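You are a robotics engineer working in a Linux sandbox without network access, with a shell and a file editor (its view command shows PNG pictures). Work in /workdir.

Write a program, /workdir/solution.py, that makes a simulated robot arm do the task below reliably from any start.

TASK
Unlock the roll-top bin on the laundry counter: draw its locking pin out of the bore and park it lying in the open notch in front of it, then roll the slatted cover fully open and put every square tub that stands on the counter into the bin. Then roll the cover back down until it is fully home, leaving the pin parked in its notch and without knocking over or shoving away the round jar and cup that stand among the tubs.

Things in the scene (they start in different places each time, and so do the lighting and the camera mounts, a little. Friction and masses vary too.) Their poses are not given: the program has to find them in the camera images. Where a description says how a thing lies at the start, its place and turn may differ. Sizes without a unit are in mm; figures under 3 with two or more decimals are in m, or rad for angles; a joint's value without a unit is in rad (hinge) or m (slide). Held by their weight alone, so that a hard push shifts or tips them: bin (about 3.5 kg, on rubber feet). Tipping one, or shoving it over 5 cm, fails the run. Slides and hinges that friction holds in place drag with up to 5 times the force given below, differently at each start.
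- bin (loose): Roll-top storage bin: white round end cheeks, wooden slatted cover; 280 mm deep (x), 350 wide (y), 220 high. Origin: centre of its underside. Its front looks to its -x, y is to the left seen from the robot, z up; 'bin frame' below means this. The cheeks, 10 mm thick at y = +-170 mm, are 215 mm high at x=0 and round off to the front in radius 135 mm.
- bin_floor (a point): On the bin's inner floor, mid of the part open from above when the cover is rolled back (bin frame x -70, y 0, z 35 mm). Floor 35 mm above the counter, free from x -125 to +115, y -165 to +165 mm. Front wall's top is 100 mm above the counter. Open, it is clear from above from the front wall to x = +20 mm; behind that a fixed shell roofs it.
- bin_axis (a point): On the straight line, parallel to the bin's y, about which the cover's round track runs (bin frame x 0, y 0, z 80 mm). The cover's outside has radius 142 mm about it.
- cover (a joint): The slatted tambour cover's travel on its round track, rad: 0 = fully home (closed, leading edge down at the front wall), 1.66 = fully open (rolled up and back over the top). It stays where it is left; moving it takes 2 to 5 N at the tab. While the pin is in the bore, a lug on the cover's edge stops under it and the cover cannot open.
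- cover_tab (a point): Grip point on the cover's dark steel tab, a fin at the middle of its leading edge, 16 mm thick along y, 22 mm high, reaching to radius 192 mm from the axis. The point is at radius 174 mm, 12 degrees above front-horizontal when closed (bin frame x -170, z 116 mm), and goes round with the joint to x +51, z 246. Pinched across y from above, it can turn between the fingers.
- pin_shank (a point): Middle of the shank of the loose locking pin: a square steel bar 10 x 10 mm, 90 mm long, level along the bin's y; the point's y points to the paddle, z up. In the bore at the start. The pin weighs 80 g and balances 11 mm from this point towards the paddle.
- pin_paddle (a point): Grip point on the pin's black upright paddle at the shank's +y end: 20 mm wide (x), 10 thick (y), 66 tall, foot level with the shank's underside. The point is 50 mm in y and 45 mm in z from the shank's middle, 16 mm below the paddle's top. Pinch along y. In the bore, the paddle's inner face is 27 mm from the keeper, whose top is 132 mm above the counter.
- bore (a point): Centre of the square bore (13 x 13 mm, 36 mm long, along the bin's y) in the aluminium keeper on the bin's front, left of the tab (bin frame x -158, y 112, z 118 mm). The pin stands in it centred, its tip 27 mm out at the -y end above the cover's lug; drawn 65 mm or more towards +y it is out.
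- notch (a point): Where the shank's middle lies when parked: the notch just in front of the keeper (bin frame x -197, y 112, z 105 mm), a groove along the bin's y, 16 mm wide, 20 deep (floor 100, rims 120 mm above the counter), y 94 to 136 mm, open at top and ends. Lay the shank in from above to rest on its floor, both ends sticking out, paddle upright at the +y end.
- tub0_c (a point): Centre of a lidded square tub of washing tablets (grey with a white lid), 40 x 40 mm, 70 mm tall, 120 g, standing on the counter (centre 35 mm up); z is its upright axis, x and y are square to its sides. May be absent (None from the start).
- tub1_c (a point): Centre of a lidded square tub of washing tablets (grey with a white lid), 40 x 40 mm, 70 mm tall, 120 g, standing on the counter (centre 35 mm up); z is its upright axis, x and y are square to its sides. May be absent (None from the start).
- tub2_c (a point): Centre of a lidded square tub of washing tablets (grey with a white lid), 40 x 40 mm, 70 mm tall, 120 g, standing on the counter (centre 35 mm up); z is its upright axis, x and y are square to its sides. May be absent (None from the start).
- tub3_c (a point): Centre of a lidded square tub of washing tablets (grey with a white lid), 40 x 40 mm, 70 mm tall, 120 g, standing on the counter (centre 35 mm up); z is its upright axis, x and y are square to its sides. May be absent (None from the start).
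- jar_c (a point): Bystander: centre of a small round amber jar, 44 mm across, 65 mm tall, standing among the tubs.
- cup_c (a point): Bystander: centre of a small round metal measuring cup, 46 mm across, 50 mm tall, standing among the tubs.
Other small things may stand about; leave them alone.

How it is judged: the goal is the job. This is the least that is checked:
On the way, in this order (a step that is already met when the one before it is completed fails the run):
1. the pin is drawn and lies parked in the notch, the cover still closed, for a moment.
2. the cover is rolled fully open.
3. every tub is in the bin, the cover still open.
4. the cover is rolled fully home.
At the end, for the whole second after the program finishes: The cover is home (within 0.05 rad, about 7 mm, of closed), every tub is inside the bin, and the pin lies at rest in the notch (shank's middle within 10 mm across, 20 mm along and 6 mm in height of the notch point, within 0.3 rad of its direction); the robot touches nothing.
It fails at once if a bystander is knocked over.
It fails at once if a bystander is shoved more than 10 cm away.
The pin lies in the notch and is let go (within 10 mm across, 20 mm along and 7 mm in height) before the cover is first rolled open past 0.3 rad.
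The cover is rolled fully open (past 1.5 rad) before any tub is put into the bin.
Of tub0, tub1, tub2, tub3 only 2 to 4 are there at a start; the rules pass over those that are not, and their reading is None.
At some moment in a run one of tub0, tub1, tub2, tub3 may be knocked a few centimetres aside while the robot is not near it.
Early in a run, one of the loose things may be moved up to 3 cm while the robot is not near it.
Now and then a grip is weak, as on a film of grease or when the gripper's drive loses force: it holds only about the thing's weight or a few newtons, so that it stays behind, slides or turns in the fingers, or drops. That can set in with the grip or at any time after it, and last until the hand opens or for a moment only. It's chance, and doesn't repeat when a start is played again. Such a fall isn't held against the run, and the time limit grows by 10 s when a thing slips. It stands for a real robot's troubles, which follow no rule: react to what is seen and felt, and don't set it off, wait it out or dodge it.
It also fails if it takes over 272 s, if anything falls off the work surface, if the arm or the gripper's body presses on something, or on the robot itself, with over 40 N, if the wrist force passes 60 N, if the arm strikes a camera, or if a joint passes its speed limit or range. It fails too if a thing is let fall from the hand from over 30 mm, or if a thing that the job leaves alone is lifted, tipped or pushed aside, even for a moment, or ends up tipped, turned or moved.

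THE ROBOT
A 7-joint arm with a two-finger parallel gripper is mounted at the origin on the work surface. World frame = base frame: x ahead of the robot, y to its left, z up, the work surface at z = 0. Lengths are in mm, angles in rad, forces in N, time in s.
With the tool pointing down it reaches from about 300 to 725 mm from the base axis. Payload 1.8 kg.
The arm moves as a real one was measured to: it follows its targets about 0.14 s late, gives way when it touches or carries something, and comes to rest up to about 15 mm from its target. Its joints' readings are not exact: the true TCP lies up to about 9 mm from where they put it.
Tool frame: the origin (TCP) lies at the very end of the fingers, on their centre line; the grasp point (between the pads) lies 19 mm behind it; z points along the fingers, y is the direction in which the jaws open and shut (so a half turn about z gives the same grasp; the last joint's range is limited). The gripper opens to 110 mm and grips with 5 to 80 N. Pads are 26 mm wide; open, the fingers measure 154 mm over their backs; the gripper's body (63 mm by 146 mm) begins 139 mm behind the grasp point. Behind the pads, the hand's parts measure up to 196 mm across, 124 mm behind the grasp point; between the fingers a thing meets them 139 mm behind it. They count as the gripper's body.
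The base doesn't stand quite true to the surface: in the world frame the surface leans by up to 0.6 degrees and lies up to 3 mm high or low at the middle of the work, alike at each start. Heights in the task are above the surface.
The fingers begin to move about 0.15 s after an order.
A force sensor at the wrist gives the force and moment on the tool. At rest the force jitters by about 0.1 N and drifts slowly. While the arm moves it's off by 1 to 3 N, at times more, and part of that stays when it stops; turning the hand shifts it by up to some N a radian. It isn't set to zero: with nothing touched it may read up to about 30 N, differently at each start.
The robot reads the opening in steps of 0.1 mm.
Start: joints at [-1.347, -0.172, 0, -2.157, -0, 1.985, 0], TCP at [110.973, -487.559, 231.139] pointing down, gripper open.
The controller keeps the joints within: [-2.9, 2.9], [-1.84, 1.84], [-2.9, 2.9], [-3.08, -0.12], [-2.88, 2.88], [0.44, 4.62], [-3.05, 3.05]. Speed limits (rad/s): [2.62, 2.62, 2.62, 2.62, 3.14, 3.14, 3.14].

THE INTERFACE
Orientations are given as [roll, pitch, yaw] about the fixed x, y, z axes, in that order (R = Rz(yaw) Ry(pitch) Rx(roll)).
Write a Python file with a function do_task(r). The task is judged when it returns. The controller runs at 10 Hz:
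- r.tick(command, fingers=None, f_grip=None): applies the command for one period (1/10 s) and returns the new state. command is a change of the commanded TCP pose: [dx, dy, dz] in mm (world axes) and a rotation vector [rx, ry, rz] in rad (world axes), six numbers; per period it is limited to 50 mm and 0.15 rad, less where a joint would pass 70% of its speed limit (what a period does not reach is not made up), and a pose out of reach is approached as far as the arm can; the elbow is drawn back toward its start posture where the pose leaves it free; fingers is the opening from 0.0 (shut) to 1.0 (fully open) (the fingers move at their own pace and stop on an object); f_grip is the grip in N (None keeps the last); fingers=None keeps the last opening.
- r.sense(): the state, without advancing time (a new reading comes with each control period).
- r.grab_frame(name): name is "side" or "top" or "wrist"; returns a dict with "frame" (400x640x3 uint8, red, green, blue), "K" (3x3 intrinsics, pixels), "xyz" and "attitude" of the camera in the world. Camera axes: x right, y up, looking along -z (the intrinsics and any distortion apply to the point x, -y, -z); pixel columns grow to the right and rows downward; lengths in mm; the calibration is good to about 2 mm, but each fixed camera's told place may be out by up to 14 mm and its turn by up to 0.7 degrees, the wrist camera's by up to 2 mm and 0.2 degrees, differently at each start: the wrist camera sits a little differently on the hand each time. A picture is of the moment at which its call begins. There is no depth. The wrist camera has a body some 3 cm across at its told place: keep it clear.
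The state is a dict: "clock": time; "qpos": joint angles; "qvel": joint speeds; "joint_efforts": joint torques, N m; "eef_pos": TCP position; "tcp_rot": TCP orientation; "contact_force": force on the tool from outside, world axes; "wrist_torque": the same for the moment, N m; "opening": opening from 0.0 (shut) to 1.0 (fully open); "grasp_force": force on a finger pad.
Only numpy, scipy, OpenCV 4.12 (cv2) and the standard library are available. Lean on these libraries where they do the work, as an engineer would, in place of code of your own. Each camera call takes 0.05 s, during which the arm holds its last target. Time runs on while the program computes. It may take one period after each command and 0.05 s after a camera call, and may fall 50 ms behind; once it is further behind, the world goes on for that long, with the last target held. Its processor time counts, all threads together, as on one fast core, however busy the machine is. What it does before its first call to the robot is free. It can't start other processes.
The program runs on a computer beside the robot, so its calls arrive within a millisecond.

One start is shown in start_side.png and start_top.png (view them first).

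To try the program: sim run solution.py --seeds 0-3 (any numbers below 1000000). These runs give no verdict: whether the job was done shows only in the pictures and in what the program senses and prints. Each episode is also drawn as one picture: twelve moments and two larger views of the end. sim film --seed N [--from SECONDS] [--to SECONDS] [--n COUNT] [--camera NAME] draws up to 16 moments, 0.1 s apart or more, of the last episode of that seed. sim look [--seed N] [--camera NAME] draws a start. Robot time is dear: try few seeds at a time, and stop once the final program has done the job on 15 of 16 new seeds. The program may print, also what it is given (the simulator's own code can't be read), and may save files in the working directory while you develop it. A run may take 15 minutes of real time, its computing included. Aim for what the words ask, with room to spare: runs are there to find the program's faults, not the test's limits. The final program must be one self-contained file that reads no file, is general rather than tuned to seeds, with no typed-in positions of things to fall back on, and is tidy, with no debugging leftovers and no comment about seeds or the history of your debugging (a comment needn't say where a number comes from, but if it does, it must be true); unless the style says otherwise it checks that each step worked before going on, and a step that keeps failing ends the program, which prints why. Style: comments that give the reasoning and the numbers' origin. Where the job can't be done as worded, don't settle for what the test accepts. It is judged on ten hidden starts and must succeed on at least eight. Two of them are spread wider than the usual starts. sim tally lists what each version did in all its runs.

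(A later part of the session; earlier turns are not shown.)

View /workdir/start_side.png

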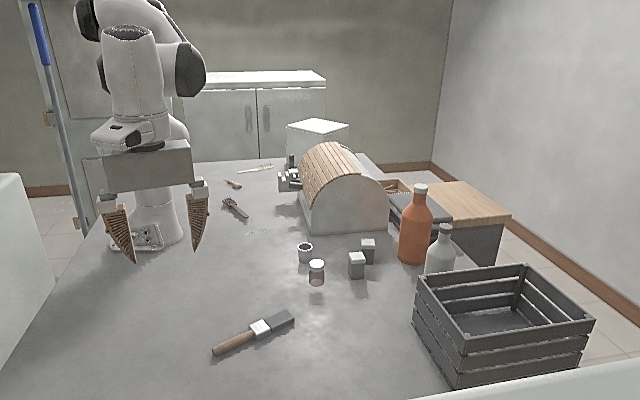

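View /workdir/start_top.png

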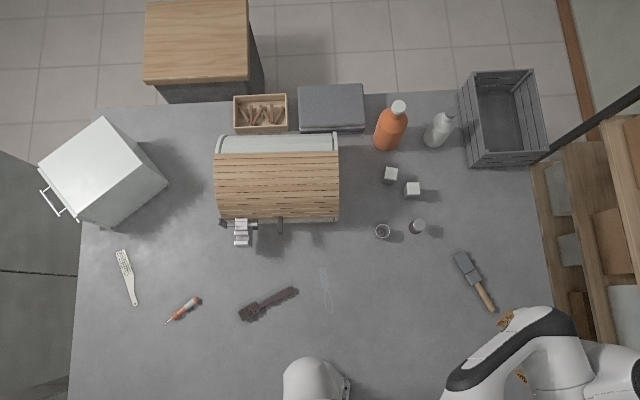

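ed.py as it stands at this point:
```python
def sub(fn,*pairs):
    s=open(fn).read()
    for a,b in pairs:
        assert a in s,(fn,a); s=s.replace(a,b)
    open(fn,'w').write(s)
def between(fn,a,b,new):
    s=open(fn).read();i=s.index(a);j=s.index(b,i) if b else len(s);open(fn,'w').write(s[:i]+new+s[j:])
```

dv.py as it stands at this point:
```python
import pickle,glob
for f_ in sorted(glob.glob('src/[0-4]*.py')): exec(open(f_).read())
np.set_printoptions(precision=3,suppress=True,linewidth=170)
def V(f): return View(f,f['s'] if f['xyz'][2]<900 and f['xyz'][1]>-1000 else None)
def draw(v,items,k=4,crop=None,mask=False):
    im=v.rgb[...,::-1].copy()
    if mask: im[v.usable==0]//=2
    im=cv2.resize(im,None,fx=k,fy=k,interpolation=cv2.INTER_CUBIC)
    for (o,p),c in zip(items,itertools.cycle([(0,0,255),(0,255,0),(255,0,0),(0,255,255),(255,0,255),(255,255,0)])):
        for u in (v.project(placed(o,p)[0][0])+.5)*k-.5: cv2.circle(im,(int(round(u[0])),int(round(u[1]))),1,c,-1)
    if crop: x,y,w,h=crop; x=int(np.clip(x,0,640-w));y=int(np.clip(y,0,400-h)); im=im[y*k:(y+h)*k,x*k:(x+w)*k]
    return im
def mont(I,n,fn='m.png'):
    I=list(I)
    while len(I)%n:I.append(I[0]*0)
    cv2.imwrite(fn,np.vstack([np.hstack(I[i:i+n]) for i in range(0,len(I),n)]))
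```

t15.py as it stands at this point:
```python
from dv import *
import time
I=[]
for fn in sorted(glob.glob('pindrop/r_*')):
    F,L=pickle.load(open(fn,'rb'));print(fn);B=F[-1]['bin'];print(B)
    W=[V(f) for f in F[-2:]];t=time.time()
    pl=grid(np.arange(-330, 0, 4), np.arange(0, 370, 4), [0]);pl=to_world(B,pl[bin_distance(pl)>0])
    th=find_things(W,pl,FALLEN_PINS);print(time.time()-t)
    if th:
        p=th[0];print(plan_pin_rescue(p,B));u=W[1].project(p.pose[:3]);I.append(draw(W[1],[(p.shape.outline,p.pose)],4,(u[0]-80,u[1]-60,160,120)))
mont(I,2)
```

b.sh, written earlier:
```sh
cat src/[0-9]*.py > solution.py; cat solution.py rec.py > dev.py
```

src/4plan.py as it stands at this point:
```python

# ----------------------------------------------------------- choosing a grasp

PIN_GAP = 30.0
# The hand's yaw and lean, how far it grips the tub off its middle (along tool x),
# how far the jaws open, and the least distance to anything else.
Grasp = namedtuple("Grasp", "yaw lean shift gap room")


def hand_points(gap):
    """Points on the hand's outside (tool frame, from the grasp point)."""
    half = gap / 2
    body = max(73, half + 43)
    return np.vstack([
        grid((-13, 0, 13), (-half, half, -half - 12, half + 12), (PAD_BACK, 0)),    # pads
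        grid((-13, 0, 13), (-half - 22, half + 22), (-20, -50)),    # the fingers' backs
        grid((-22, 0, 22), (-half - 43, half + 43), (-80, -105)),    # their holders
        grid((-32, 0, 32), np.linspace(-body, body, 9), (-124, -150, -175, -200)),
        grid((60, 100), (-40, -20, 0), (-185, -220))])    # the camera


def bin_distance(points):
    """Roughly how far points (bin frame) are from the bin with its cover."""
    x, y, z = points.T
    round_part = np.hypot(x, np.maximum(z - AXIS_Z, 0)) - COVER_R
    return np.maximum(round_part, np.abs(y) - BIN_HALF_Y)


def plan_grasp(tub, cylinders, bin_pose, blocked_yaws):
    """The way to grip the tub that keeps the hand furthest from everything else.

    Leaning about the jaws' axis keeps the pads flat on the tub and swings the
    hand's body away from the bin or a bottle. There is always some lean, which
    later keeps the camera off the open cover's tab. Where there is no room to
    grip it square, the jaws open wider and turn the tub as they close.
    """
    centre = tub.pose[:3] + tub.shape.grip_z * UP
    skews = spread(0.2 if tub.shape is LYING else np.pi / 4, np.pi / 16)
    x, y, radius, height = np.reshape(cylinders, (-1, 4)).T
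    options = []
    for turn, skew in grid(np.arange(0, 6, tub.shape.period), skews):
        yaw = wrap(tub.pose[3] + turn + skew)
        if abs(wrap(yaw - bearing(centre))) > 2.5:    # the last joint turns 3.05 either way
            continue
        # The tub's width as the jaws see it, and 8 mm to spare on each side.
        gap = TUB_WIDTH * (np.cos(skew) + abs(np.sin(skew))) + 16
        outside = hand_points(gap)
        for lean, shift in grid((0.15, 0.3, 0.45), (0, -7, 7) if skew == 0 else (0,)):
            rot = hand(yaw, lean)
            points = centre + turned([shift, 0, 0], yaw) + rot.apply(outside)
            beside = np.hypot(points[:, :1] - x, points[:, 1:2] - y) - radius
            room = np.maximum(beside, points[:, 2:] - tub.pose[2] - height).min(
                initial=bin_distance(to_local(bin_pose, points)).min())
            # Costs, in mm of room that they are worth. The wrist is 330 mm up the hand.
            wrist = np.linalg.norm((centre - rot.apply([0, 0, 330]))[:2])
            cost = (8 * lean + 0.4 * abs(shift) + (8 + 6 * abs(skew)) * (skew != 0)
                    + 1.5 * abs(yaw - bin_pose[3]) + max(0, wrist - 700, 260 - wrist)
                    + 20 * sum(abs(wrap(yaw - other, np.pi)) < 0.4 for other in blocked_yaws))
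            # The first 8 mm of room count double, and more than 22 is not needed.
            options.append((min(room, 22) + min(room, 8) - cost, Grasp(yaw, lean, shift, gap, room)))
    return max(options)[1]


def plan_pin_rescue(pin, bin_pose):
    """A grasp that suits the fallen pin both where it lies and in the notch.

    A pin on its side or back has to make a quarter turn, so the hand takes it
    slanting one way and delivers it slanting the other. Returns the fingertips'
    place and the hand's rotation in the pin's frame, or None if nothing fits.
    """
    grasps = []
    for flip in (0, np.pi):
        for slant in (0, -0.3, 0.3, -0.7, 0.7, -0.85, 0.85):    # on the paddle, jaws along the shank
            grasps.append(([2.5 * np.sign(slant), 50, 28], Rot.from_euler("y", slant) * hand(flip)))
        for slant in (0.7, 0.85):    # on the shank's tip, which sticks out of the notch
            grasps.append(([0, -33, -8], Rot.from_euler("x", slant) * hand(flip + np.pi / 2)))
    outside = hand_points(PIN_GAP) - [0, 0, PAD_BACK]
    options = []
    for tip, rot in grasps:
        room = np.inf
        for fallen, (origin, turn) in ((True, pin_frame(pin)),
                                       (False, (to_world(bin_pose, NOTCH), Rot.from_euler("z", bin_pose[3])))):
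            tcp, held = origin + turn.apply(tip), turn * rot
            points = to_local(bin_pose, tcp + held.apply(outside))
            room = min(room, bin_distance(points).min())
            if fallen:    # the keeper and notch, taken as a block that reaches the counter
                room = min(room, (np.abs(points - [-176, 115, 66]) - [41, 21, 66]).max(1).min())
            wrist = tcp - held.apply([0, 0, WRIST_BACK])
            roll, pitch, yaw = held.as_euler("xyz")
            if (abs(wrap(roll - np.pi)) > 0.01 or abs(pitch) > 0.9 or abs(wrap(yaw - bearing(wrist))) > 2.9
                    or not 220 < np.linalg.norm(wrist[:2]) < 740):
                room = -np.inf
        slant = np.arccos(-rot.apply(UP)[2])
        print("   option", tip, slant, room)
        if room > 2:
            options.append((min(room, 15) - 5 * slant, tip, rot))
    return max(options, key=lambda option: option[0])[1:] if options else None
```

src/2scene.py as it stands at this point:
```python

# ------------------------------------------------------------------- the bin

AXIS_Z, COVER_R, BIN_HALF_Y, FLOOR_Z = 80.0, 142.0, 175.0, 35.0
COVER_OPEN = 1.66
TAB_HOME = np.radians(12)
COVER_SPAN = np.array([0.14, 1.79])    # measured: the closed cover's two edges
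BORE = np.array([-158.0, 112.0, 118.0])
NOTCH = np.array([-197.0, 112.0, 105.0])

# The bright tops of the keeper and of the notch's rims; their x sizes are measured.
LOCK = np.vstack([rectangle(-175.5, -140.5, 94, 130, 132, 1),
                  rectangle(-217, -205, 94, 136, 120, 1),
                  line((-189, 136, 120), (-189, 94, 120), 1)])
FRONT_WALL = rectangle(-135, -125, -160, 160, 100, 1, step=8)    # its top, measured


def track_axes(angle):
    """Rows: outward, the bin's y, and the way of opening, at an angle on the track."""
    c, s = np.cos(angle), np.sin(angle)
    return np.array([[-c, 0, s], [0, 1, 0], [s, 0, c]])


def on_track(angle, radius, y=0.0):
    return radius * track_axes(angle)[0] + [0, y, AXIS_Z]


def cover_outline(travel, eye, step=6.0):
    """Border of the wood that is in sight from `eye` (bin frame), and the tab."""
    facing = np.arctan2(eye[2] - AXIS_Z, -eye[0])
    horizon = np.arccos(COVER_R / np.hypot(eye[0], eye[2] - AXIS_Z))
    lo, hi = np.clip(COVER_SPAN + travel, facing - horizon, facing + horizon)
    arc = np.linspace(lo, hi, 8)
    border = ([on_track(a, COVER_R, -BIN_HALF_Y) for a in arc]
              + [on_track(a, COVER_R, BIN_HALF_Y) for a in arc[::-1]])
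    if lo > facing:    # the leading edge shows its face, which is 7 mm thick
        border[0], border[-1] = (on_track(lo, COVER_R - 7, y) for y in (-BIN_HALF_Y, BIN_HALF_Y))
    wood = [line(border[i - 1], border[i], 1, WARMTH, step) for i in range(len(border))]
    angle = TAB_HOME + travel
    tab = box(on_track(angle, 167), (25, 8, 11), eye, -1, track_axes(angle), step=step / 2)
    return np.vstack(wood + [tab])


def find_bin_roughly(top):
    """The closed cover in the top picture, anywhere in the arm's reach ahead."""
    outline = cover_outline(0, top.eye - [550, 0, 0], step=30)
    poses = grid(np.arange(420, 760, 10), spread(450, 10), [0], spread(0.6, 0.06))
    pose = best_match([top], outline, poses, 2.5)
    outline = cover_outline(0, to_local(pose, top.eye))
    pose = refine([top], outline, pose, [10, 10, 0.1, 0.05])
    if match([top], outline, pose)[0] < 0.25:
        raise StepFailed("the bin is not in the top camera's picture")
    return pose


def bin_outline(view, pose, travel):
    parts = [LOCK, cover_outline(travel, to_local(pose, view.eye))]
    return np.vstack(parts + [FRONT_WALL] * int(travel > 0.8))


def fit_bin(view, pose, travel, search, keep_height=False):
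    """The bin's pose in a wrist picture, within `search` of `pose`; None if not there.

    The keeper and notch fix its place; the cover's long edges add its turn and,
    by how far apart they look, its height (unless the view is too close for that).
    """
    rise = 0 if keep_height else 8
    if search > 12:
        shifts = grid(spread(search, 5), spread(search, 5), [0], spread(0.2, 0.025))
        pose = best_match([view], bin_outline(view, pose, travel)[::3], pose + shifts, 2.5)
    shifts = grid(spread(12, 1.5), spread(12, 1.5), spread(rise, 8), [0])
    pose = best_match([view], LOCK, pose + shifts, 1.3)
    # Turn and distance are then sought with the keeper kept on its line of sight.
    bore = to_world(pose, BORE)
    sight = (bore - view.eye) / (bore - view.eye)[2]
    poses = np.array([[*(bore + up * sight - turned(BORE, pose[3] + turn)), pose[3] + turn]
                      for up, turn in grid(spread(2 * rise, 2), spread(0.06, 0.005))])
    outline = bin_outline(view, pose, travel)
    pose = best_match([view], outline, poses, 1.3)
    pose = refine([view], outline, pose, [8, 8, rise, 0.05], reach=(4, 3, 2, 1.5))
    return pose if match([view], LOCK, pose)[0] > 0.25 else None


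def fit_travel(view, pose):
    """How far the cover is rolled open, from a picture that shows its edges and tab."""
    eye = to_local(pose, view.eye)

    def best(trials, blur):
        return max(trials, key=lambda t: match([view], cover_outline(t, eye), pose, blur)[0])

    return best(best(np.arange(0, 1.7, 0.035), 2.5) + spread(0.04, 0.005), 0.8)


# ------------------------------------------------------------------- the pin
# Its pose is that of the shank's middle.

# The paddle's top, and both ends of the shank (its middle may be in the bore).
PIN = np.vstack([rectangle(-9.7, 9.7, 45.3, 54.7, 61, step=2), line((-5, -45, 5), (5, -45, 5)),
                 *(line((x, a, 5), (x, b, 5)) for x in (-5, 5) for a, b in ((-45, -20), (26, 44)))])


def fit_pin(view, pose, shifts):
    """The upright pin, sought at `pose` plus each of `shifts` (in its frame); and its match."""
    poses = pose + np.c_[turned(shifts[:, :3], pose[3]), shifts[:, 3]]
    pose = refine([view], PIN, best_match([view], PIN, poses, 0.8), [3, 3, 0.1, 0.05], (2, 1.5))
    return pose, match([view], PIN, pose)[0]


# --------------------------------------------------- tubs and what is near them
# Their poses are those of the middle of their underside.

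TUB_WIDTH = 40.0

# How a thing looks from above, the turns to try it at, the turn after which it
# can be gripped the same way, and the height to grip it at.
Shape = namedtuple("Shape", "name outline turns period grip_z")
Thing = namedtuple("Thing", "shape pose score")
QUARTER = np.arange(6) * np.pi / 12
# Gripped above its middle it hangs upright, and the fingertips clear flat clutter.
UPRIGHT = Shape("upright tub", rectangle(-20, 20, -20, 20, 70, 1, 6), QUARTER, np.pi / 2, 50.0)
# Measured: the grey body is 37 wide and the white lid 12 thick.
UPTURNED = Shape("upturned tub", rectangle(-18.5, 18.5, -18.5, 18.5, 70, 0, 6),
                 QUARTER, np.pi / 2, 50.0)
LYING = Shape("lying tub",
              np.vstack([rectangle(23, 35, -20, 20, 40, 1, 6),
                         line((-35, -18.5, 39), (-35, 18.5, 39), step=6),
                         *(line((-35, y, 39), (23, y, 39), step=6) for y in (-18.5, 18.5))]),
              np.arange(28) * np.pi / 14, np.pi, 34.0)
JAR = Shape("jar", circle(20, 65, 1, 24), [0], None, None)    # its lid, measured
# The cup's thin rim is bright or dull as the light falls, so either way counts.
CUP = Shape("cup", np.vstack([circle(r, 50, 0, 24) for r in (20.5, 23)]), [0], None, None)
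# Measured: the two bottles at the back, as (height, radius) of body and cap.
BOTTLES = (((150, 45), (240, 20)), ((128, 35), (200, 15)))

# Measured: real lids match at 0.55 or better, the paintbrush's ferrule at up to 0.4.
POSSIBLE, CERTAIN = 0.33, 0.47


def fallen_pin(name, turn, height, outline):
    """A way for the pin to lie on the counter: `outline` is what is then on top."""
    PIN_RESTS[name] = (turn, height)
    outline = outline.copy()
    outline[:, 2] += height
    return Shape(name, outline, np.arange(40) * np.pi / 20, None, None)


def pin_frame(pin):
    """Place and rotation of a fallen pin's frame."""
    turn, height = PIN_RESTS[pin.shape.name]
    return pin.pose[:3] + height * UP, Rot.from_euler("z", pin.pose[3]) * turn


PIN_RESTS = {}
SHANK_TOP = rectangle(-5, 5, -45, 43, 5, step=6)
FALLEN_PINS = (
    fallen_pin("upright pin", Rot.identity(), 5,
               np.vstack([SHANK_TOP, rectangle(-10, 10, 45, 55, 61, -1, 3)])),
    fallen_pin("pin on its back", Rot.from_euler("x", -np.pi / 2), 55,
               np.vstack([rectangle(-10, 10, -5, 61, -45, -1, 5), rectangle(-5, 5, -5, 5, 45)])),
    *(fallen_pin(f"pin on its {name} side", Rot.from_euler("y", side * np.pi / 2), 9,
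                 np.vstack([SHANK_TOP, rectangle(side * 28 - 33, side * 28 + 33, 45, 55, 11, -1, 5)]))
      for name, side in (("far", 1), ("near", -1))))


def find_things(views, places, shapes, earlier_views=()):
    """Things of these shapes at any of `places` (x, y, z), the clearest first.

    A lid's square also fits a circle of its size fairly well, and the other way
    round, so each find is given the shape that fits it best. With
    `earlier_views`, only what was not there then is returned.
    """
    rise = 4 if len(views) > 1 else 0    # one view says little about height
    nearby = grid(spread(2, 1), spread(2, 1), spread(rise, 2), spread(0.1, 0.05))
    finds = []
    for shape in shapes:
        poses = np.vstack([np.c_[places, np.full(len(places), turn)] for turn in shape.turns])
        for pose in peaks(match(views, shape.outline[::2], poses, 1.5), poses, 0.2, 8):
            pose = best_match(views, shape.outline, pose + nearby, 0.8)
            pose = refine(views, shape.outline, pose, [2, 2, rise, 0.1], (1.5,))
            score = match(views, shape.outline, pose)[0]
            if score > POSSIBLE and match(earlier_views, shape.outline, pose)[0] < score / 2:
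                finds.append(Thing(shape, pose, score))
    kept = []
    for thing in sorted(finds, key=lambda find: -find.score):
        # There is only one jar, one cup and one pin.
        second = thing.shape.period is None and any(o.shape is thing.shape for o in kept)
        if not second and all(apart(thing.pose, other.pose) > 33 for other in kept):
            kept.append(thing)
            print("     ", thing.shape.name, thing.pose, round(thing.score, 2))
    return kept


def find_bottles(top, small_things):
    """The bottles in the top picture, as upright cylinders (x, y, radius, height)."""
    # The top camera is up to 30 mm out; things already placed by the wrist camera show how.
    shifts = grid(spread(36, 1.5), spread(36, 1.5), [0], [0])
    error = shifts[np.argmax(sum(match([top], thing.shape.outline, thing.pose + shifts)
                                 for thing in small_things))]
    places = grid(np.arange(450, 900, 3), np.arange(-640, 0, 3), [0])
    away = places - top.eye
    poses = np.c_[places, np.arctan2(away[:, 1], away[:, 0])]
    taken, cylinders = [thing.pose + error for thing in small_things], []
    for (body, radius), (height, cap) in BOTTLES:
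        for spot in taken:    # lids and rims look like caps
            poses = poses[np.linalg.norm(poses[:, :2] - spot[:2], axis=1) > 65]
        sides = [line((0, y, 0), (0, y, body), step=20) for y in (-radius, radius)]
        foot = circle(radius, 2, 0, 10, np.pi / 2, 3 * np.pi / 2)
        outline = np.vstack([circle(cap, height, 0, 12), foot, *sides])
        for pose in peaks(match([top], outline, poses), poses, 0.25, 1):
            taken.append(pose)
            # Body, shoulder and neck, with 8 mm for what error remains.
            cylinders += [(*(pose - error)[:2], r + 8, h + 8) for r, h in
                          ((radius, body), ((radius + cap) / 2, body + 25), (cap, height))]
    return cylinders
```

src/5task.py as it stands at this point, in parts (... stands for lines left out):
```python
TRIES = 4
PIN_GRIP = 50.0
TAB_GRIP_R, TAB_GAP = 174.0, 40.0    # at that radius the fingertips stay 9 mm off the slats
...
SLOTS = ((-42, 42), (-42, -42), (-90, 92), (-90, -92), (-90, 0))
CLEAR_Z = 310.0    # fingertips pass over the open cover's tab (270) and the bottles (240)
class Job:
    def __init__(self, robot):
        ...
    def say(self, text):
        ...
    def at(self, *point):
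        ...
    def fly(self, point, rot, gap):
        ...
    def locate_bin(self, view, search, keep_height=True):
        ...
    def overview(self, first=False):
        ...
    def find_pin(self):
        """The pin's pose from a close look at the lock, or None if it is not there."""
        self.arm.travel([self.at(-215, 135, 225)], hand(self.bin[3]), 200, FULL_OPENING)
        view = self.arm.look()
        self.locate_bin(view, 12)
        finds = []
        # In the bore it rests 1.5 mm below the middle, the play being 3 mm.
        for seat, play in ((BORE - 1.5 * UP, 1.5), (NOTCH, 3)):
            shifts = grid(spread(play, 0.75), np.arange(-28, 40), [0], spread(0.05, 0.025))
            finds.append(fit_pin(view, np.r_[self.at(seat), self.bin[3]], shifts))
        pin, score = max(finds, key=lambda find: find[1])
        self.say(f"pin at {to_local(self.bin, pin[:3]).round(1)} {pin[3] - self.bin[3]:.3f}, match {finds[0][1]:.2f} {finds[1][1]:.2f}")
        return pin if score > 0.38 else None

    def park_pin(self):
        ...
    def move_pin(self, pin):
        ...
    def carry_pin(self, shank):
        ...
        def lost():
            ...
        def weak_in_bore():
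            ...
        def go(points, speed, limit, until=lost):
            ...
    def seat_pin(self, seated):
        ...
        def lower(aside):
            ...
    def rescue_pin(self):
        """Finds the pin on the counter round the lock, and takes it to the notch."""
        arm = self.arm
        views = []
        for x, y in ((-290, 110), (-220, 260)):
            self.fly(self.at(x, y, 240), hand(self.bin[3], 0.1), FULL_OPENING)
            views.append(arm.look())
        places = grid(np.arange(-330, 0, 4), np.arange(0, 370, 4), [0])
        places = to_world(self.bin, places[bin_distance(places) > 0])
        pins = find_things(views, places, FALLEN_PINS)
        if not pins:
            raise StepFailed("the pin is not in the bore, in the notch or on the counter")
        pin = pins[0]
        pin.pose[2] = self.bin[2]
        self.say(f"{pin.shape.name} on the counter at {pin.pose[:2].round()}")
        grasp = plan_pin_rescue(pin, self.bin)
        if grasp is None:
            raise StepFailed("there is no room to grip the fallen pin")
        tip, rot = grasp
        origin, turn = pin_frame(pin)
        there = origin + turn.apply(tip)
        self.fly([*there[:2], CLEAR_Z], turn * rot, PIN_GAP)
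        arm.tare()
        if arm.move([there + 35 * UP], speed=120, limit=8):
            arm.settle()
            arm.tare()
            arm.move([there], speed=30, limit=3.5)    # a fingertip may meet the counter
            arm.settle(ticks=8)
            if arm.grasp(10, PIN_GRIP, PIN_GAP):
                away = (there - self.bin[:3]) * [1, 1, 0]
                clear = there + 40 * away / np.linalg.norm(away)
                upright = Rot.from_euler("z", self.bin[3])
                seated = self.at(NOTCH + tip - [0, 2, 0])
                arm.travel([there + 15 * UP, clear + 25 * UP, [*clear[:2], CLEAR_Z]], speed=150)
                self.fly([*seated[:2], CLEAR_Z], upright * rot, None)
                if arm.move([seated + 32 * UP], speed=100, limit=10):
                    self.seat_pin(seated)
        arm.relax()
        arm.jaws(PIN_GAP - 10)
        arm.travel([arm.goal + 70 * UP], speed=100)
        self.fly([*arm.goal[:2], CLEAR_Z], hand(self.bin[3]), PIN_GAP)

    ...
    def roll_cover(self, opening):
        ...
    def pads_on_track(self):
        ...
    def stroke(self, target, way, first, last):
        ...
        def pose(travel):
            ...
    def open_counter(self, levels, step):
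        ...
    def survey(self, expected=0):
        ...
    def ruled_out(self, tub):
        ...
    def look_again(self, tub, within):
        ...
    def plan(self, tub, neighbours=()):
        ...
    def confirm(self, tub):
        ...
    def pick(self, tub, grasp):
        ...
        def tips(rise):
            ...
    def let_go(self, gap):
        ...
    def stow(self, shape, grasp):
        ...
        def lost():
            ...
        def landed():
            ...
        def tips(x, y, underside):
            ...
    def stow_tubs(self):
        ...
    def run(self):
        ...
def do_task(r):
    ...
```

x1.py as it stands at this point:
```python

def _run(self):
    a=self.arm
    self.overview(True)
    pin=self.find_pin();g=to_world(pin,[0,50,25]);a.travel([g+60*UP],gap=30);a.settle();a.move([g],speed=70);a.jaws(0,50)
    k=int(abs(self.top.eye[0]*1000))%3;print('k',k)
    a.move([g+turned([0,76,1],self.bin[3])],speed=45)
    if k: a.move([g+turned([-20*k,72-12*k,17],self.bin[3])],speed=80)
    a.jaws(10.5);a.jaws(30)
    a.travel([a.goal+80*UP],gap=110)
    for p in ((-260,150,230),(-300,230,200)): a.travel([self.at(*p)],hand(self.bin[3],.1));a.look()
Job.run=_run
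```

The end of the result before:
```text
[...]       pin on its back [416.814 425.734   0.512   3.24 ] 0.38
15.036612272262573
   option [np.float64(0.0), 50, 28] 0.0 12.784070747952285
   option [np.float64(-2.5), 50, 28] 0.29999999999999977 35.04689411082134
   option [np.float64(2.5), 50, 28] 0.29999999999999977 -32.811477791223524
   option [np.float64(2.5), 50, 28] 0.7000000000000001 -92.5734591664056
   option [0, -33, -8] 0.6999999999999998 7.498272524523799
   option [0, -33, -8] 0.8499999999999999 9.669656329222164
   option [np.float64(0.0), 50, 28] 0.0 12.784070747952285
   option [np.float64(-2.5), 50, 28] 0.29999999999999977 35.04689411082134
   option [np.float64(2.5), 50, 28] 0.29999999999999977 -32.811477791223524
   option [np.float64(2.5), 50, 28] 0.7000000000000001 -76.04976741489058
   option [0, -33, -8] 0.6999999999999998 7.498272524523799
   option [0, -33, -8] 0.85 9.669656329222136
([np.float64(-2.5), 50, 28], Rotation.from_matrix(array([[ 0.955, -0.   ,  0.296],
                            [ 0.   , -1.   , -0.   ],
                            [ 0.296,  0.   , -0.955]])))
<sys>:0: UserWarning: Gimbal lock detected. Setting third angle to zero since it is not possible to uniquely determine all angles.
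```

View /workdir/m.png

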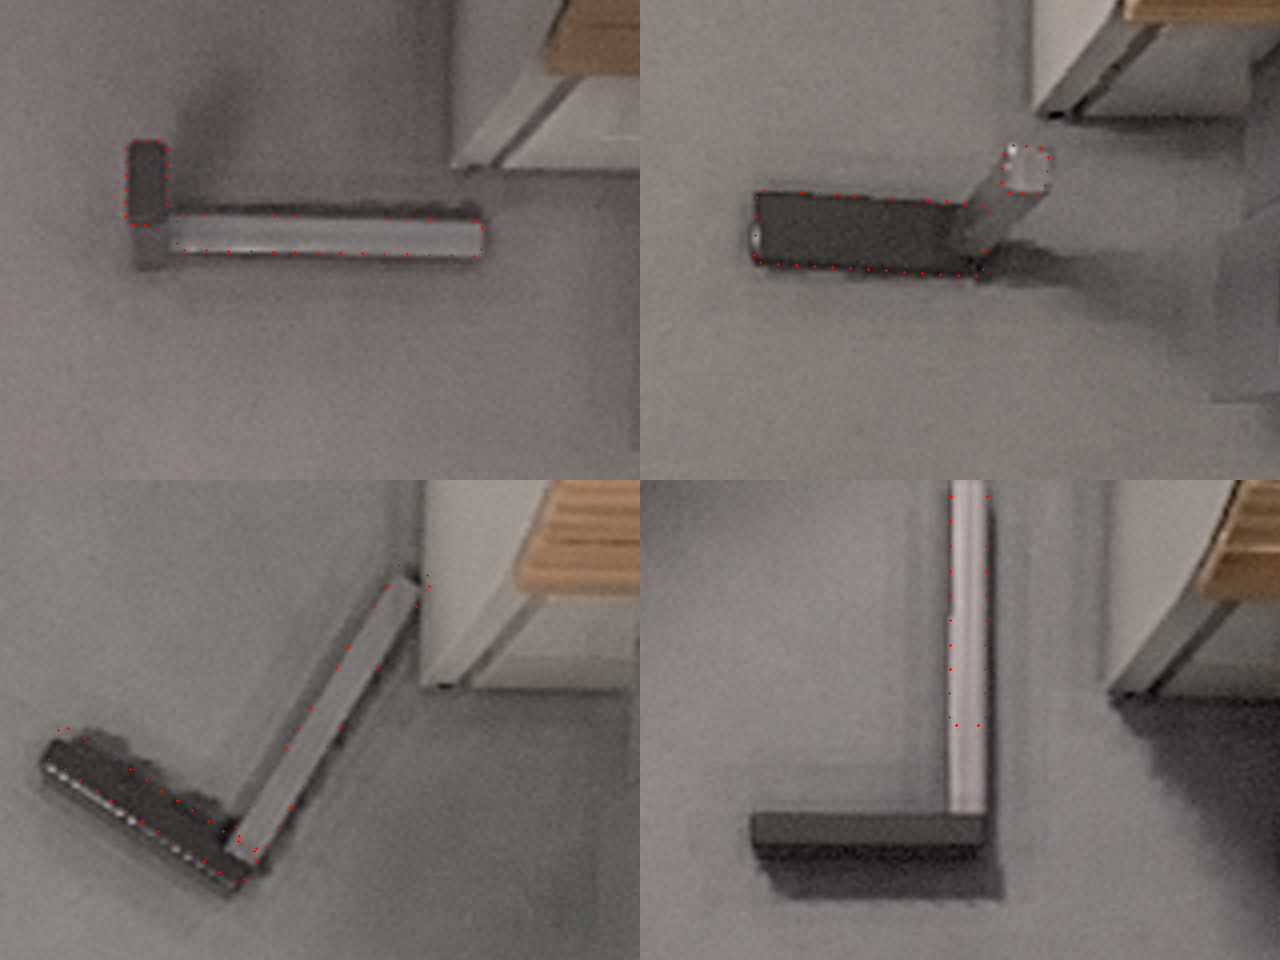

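```bash
cd /workdir; python3 - <<'E'
from ed import *
between('src/4plan.py','def plan_pin_rescue',None,'''def plan_pin_rescue(pin, bin_pose):
    """A grasp that suits the fallen pin both where it lies and in the notch.

    A pin on its side or back has to make a quarter turn, so the hand takes it
    slanting one way and delivers it slanting the other. Returns the fingertips'
    place and the hand's rotation in the pin's frame, or None if nothing fits.
    """
    grasps = []
    for flip, slant in grid((0, np.pi), spread(1.05, 0.15)):
        # On the paddle, with the jaws along the shank; or across the shank's tip,
        # which sticks out of the notch.
        grasps.append(([2.5 * np.sign(-slant), 50, 28], Rot.from_euler("y", slant) * hand(flip)))
        if slant > 0.5:
            grasps.append(([0, -33, -8], Rot.from_euler("x", slant) * hand(flip + np.pi / 2)))
    outside = hand_points(PIN_GAP) - [0, 0, PAD_BACK]

    def room(tip, rot, origin, turn, block=None):
        tcp, held = origin + turn.apply(tip), turn * rot
        forward, jaws, down = held.as_matrix().T
        wrist = tcp - WRIST_BACK * down
        if (abs(jaws[2]) > 0.01 or down[2] > -0.49 or abs(wrap(bearing(forward) - bearing(wrist))) > 2.9
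                or np.linalg.norm(wrist[:2]) < 220 or apart(within_reach(tcp, held), tcp) > 0):
            return -np.inf
        points = to_local(bin_pose, tcp + held.apply(outside))
        to_block = np.inf if block is None else (np.abs(points - block[0]) - block[1]).max(1)
        return np.minimum(bin_distance(points), to_block).min()

    lock = ((-176, 115, 66), (41, 21, 66))    # centre and half size, taken down to the counter
    parked = (to_world(bin_pose, NOTCH), Rot.from_euler("z", bin_pose[3]))
    options = []
    for tip, rot in grasps:
        least = min(room(tip, rot, *pin_frame(pin), lock), room(tip, rot, *parked))
        if least > 2:
            options.append((min(least, 15) - 5 * abs(rot.apply(UP)[2] + 1), tip, rot))
    return max(options, key=lambda option: option[0])[1:] if options else None

''')
sub('src/2scene.py',("-45, 43, 5, step=6)","-45, 43, 5, step=8)"),("61, -1, 3)","61, -1, 2.5)"))
sub('src/5task.py',("np.arange(-330, 0, 4), np.arange(0, 370, 4)","np.arange(-290, -50, 4), np.arange(70, 320, 4)"),("((-290, 110), (-220, 260))","((-250, 170), (-200, 260))"),("self.at(x, y, 240)","self.at(x, y, 260)"))
E
cat > t16.py <<'E'
from dv import *
rng=np.random.default_rng(0)
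for sh in FALLEN_PINS:
    ok=[]
    for i in range(120):
        B=np.array([rng.uniform(560,640),rng.uniform(40,240),5,rng.uniform(-.1,.1)])
        p=np.r_[to_world(B,[rng.uniform(-210,-130),rng.uniform(190,240),0]),B[3]+(rng.normal()*.6 if 'side' not in sh.name else rng.normal()*.9)]
        g=plan_pin_rescue(Thing(sh,p,1),B);ok.append(g is not None)
    print(sh.name,np.mean(ok))
F,L=pickle.load(open('pindrop/r_288016.pk','rb'));B=F[-1]['bin']
p=Thing(FALLEN_PINS[2],np.array([471.272,269.823,4.21,0.899]),1);tip,rot=plan_pin_rescue(p,B);o,t=pin_frame(p);print(tip,o+t.apply(tip),(t*rot).as_euler('xyz'),rot.as_euler('xyz'))
E
python3 t16.py
```

```text
upright pin 1.0
pin on its back 0.7416666666666667
pin on its far side 0.35
pin on its near side 0.7666666666666667
[np.float64(2.5), 50, 28] [449.564 322.858  10.71 ] [3.142 0.671 0.899] [ 3.142 -0.9    0.   ]
```

```bash
cd /workdir; sed -i 's/np.sign(-slant)/np.sign(slant)/' src/4plan.py; python3 - <<'E'
s=open('x1.py').read();i=s.index("    a.travel([a.goal+80*UP],gap=110)");open('x1.py','w').write(s[:i]+"    a.travel([a.goal+70*UP]);self.park_pin()\nJob.run=_run\n")
E
sh b.sh; cat solution.py x1.py rec.py > x.py; sim run x.py --seeds 0-3
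```

```text
seed 0: ran (47.42 s, 2.57 s of it while the program computed)
  peaks (forces smoothed over 0.04 s; joint_speed as a share of its limit): {'wrist_N': 3.05, 'joint_speed': 0.41}
  printed:
       4.6 s  bin at [591.304  48.746   6.769  -0.116], cover at 0.000 rad
       6.6 s  pin at [-158.   112.   116.5] 0.003, match 0.73 0.25
    k 1
      16.6 s  pin at [-200.5  141.6  105. ] -0.036, match 0.17 0.25
          pin on its back [441.607 262.983   8.658   0.261] 0.54
      20.6 s  pin on its back on the counter at [442. 263.]
      39.8 s    seat 0 [-0.223  0.309  1.436] [-0.783 -1.051  4.812] 7.0
      46.0 s  pin at [-199.4  110.9  105. ] 0.013, match 0.22 0.58
      46.0 s  pin parked
    d/r_288016.pk
seed 1: ran (44.97 s, 3.57 s of it while the program computed)
  peaks (forces smoothed over 0.04 s; joint_speed as a share of its limit): {'wrist_N': 5.14, 'joint_speed': 0.32}
  printed:
       6.2 s  bin at [588.601 192.243   8.906   0.106], cover at 0.000 rad
       8.4 s  pin at [-157.8  111.7  116.5] 0.009, match 0.63 0.19
    k 0
      17.5 s  pin at [-157.3   87.9  116.5] 0.051, match 0.25 0.21
          upright pin [410.873 387.715   8.758   0.07 ] 0.65
          pin on its back [415.219 345.795   7.798   0.095] 0.38
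      21.5 s  upright pin on the counter at [411. 388.]
      38.7 s    seat 0 [ 0.117  0.209 -2.098] [-0.548 -0.315  6.698] 7.7
      43.6 s  pin at [-196.8  110.2  105. ] 0.007, match 0.25 0.65
      43.6 s  pin parked
    d/r_260652.pk
seed 2: ran (24.81 s, 3.31 s of it while the program computed)
  peaks (forces smoothed over 0.04 s; joint_speed as a share of its limit): {'wrist_N': 2.94, 'joint_speed': 0.29}
  printed:
       4.7 s  bin at [581.618 119.149   3.399  -0.099], cover at 0.000 rad
       6.7 s  pin at [-158.9  112.4  116.5] 0.005, match 0.68 0.23
    k 1
      16.6 s  pin at [-156.5  137.5  116.5] -0.017, match 0.30 0.23
          pin on its back [426.062 348.115   3.668   4.938] 0.41
          pin on its far side [451.099 298.126   7.568   0.213] 0.36
      20.6 s  pin on its back on the counter at [426. 348.]
    Stopped: there is no room to grip the fallen pin.
    d/r_279130.pk
seed 3: ran (103.77 s, 8.92 s of it while the program computed)
  peaks (forces smoothed over 0.04 s; joint_speed as a share of its limit): {'wrist_N': 4.21, 'joint_speed': 0.63}
  printed:
       4.9 s  bin at [608.085 159.361   6.259   0.019], cover at 0.000 rad
       7.1 s  pin at [-157.7  112.4  116.5] -0.005, match 0.75 0.26
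    k 2
      17.4 s  pin at [-193.1   84.1  105. ] 0.061, match 0.29 0.35
          pin on its back [422.948 371.237  16.054   0.042] 0.49
          pin on its far side [470.102 367.835  -1.973   1.552] 0.37
      21.4 s  pin on its back on the counter at [423. 371.]
      39.7 s  pin at [-194.3   84.1  105. ] 0.032, match 0.29 0.31
          pin on its back [422.922 370.203  14.346   0.039] 0.5
          pin on its far side [468.091 367.948  11.626   1.563] 0.45
      43.7 s  pin on its back on the counter at [423. 370.]
      62.2 s  pin at [-194.    83.6  105. ] 0.042, match 0.28 0.34
          pin on its back [423.197 370.721  13.983   0.049] 0.51
          pin on its far side [467.115 368.118   0.788   1.555] 0.41
      66.2 s  pin on its back on the counter at [423. 371.]
      83.4 s  pin at [-193.4   83.9  105. ] 0.053, match 0.25 0.34
          pin on its back [423.026 370.724  14.55    0.046] 0.51
          pin on its far side [467.126 367.971   2.212   1.558] 0.42
      87.4 s  pin on its back on the counter at [423. 371.]
    Stopped: the pin will not go into the notch.
    d/r_291227.pk
seed 0 drawn, picture: /workdir/pics/film_26_0.png
seed 1 drawn, picture: /workdir/pics/film_26_1.png
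seed 2 drawn, picture: /workdir/pics/film_26_2.png
seed 3 drawn, picture: /workdir/pics/film_26_3.png
4 run
```

```bash
cd /workdir; mkdir -p pd2; mv d/r_* pd2/; cat > t17.py <<'E'
from dv import *
import time
I=[]
for fn,k in (('pd2/r_279130.pk',4),('pd2/r_291227.pk',4),('pd2/r_288016.pk',4),('pd2/r_260652.pk',5)):
    F,L=pickle.load(open(fn,'rb'));print(fn);B=F[k]['bin']
    W=[V(f) for f in F[k:k+2]];t=time.time()
    pl=grid(np.arange(-290, -50, 4), np.arange(70, 320, 4), [0]);pl=to_world(B,pl[bin_distance(pl)>0])
    th=find_things(W,pl,FALLEN_PINS);print(time.time()-t)
    for w in W:
        u=w.project(th[0].pose[:3]+[15,0,0]);I.append(draw(w,[(p.shape.outline,p.pose) for p in th],4,(u[0]-60,u[1]-60,120,120)))
mont(I,4)
E
python3 t17.py
```

View /workdir/m.png

```text
pd2/r_279130.pk
      pin on its back [426.062 348.115   3.668   4.938] 0.41
      pin on its far side [451.099 298.126   7.568   0.213] 0.36
8.195897340774536
pd2/r_291227.pk
      pin on its back [422.948 371.237  16.054   0.042] 0.49
      pin on its far side [470.102 367.835  -1.973   1.552] 0.37
8.424230098724365
pd2/r_288016.pk
      pin on its back [441.607 262.983   8.658   0.261] 0.54
8.28499722480774
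pd2/r_260652.pk
      upright pin [410.873 387.715   8.758   0.07 ] 0.65
      pin on its back [415.219 345.795   7.798   0.095] 0.38
8.187522411346436
```

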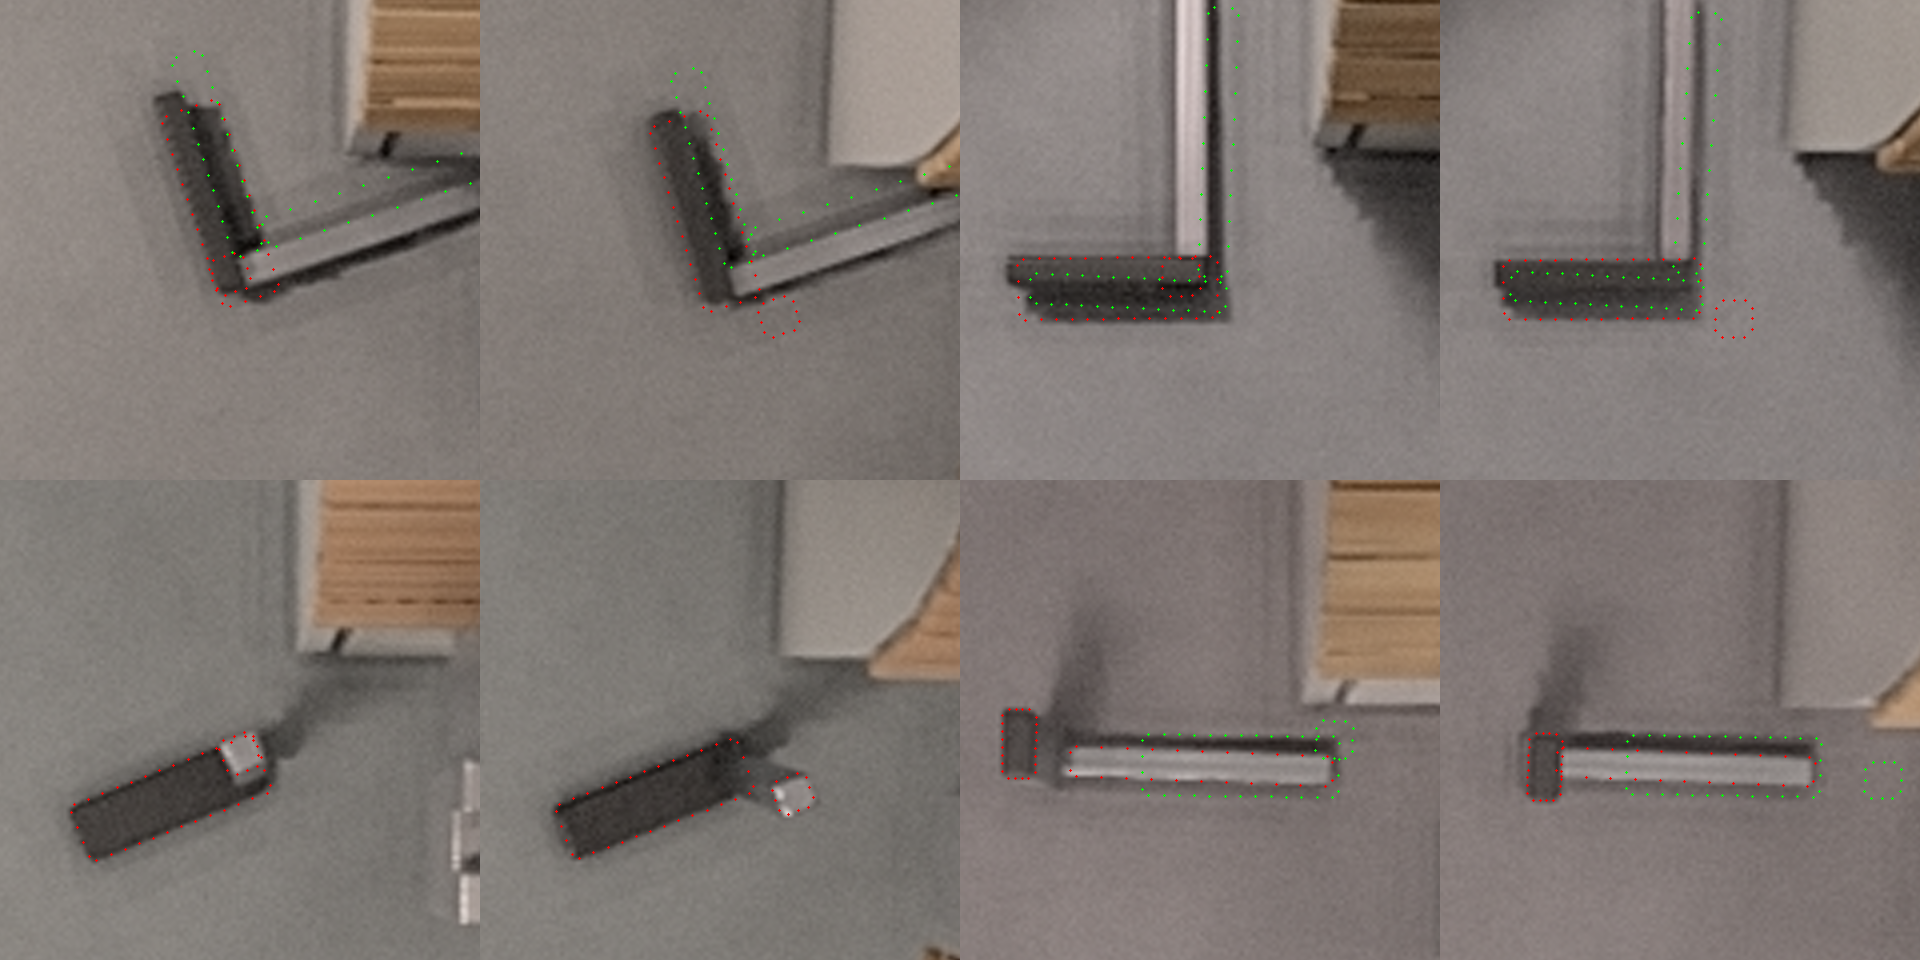

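```bash
cd /workdir; python3 - <<'E'
from ed import *
sub('src/2scene.py',("-45, 43, 5, step=8)","-45, 43, 5, 1, 6)"),("rectangle(-10, 10, -5, 61, -45, -1, 5), rectangle(-5, 5, -5, 5, 45)","rectangle(-10, 10, -5, 61, -45, -1, 7), rectangle(-5, 5, -5, 5, 45, 1, 2)"),("45, 55, 11, -1, 5)","45, 55, 11, -1, 7)"))
sub('src/5task.py',("score > 0.38","score > 0.43"))
E
python3 t17.py; python3 t15.py | grep "pin "
```

```text
pd2/r_279130.pk
      pin on its far side [440.252 303.099   7.574   0.222] 0.41
8.27336573600769
pd2/r_291227.pk
      pin on its far side [474.541 376.064   8.613   1.616] 0.5
7.864217758178711
pd2/r_288016.pk
      pin on its back [441.364 262.687   8.141   0.255] 0.57
6.45807409286499
pd2/r_260652.pk
      upright pin [410.875 387.706   8.884   0.07 ] 0.66
8.398778438568115
      upright pin [411.388 389.486   4.866   0.096] 0.68
      pin on its back [431.11  332.625   7.331   6.126] 0.51
      pin on its far side [470.991 269.948   4.755   0.898] 0.45
      pin on its far side [471.21  376.572   5.858   1.616] 0.58
      pin on its near side [514.992 378.377   6.95    4.753] 0.39
```

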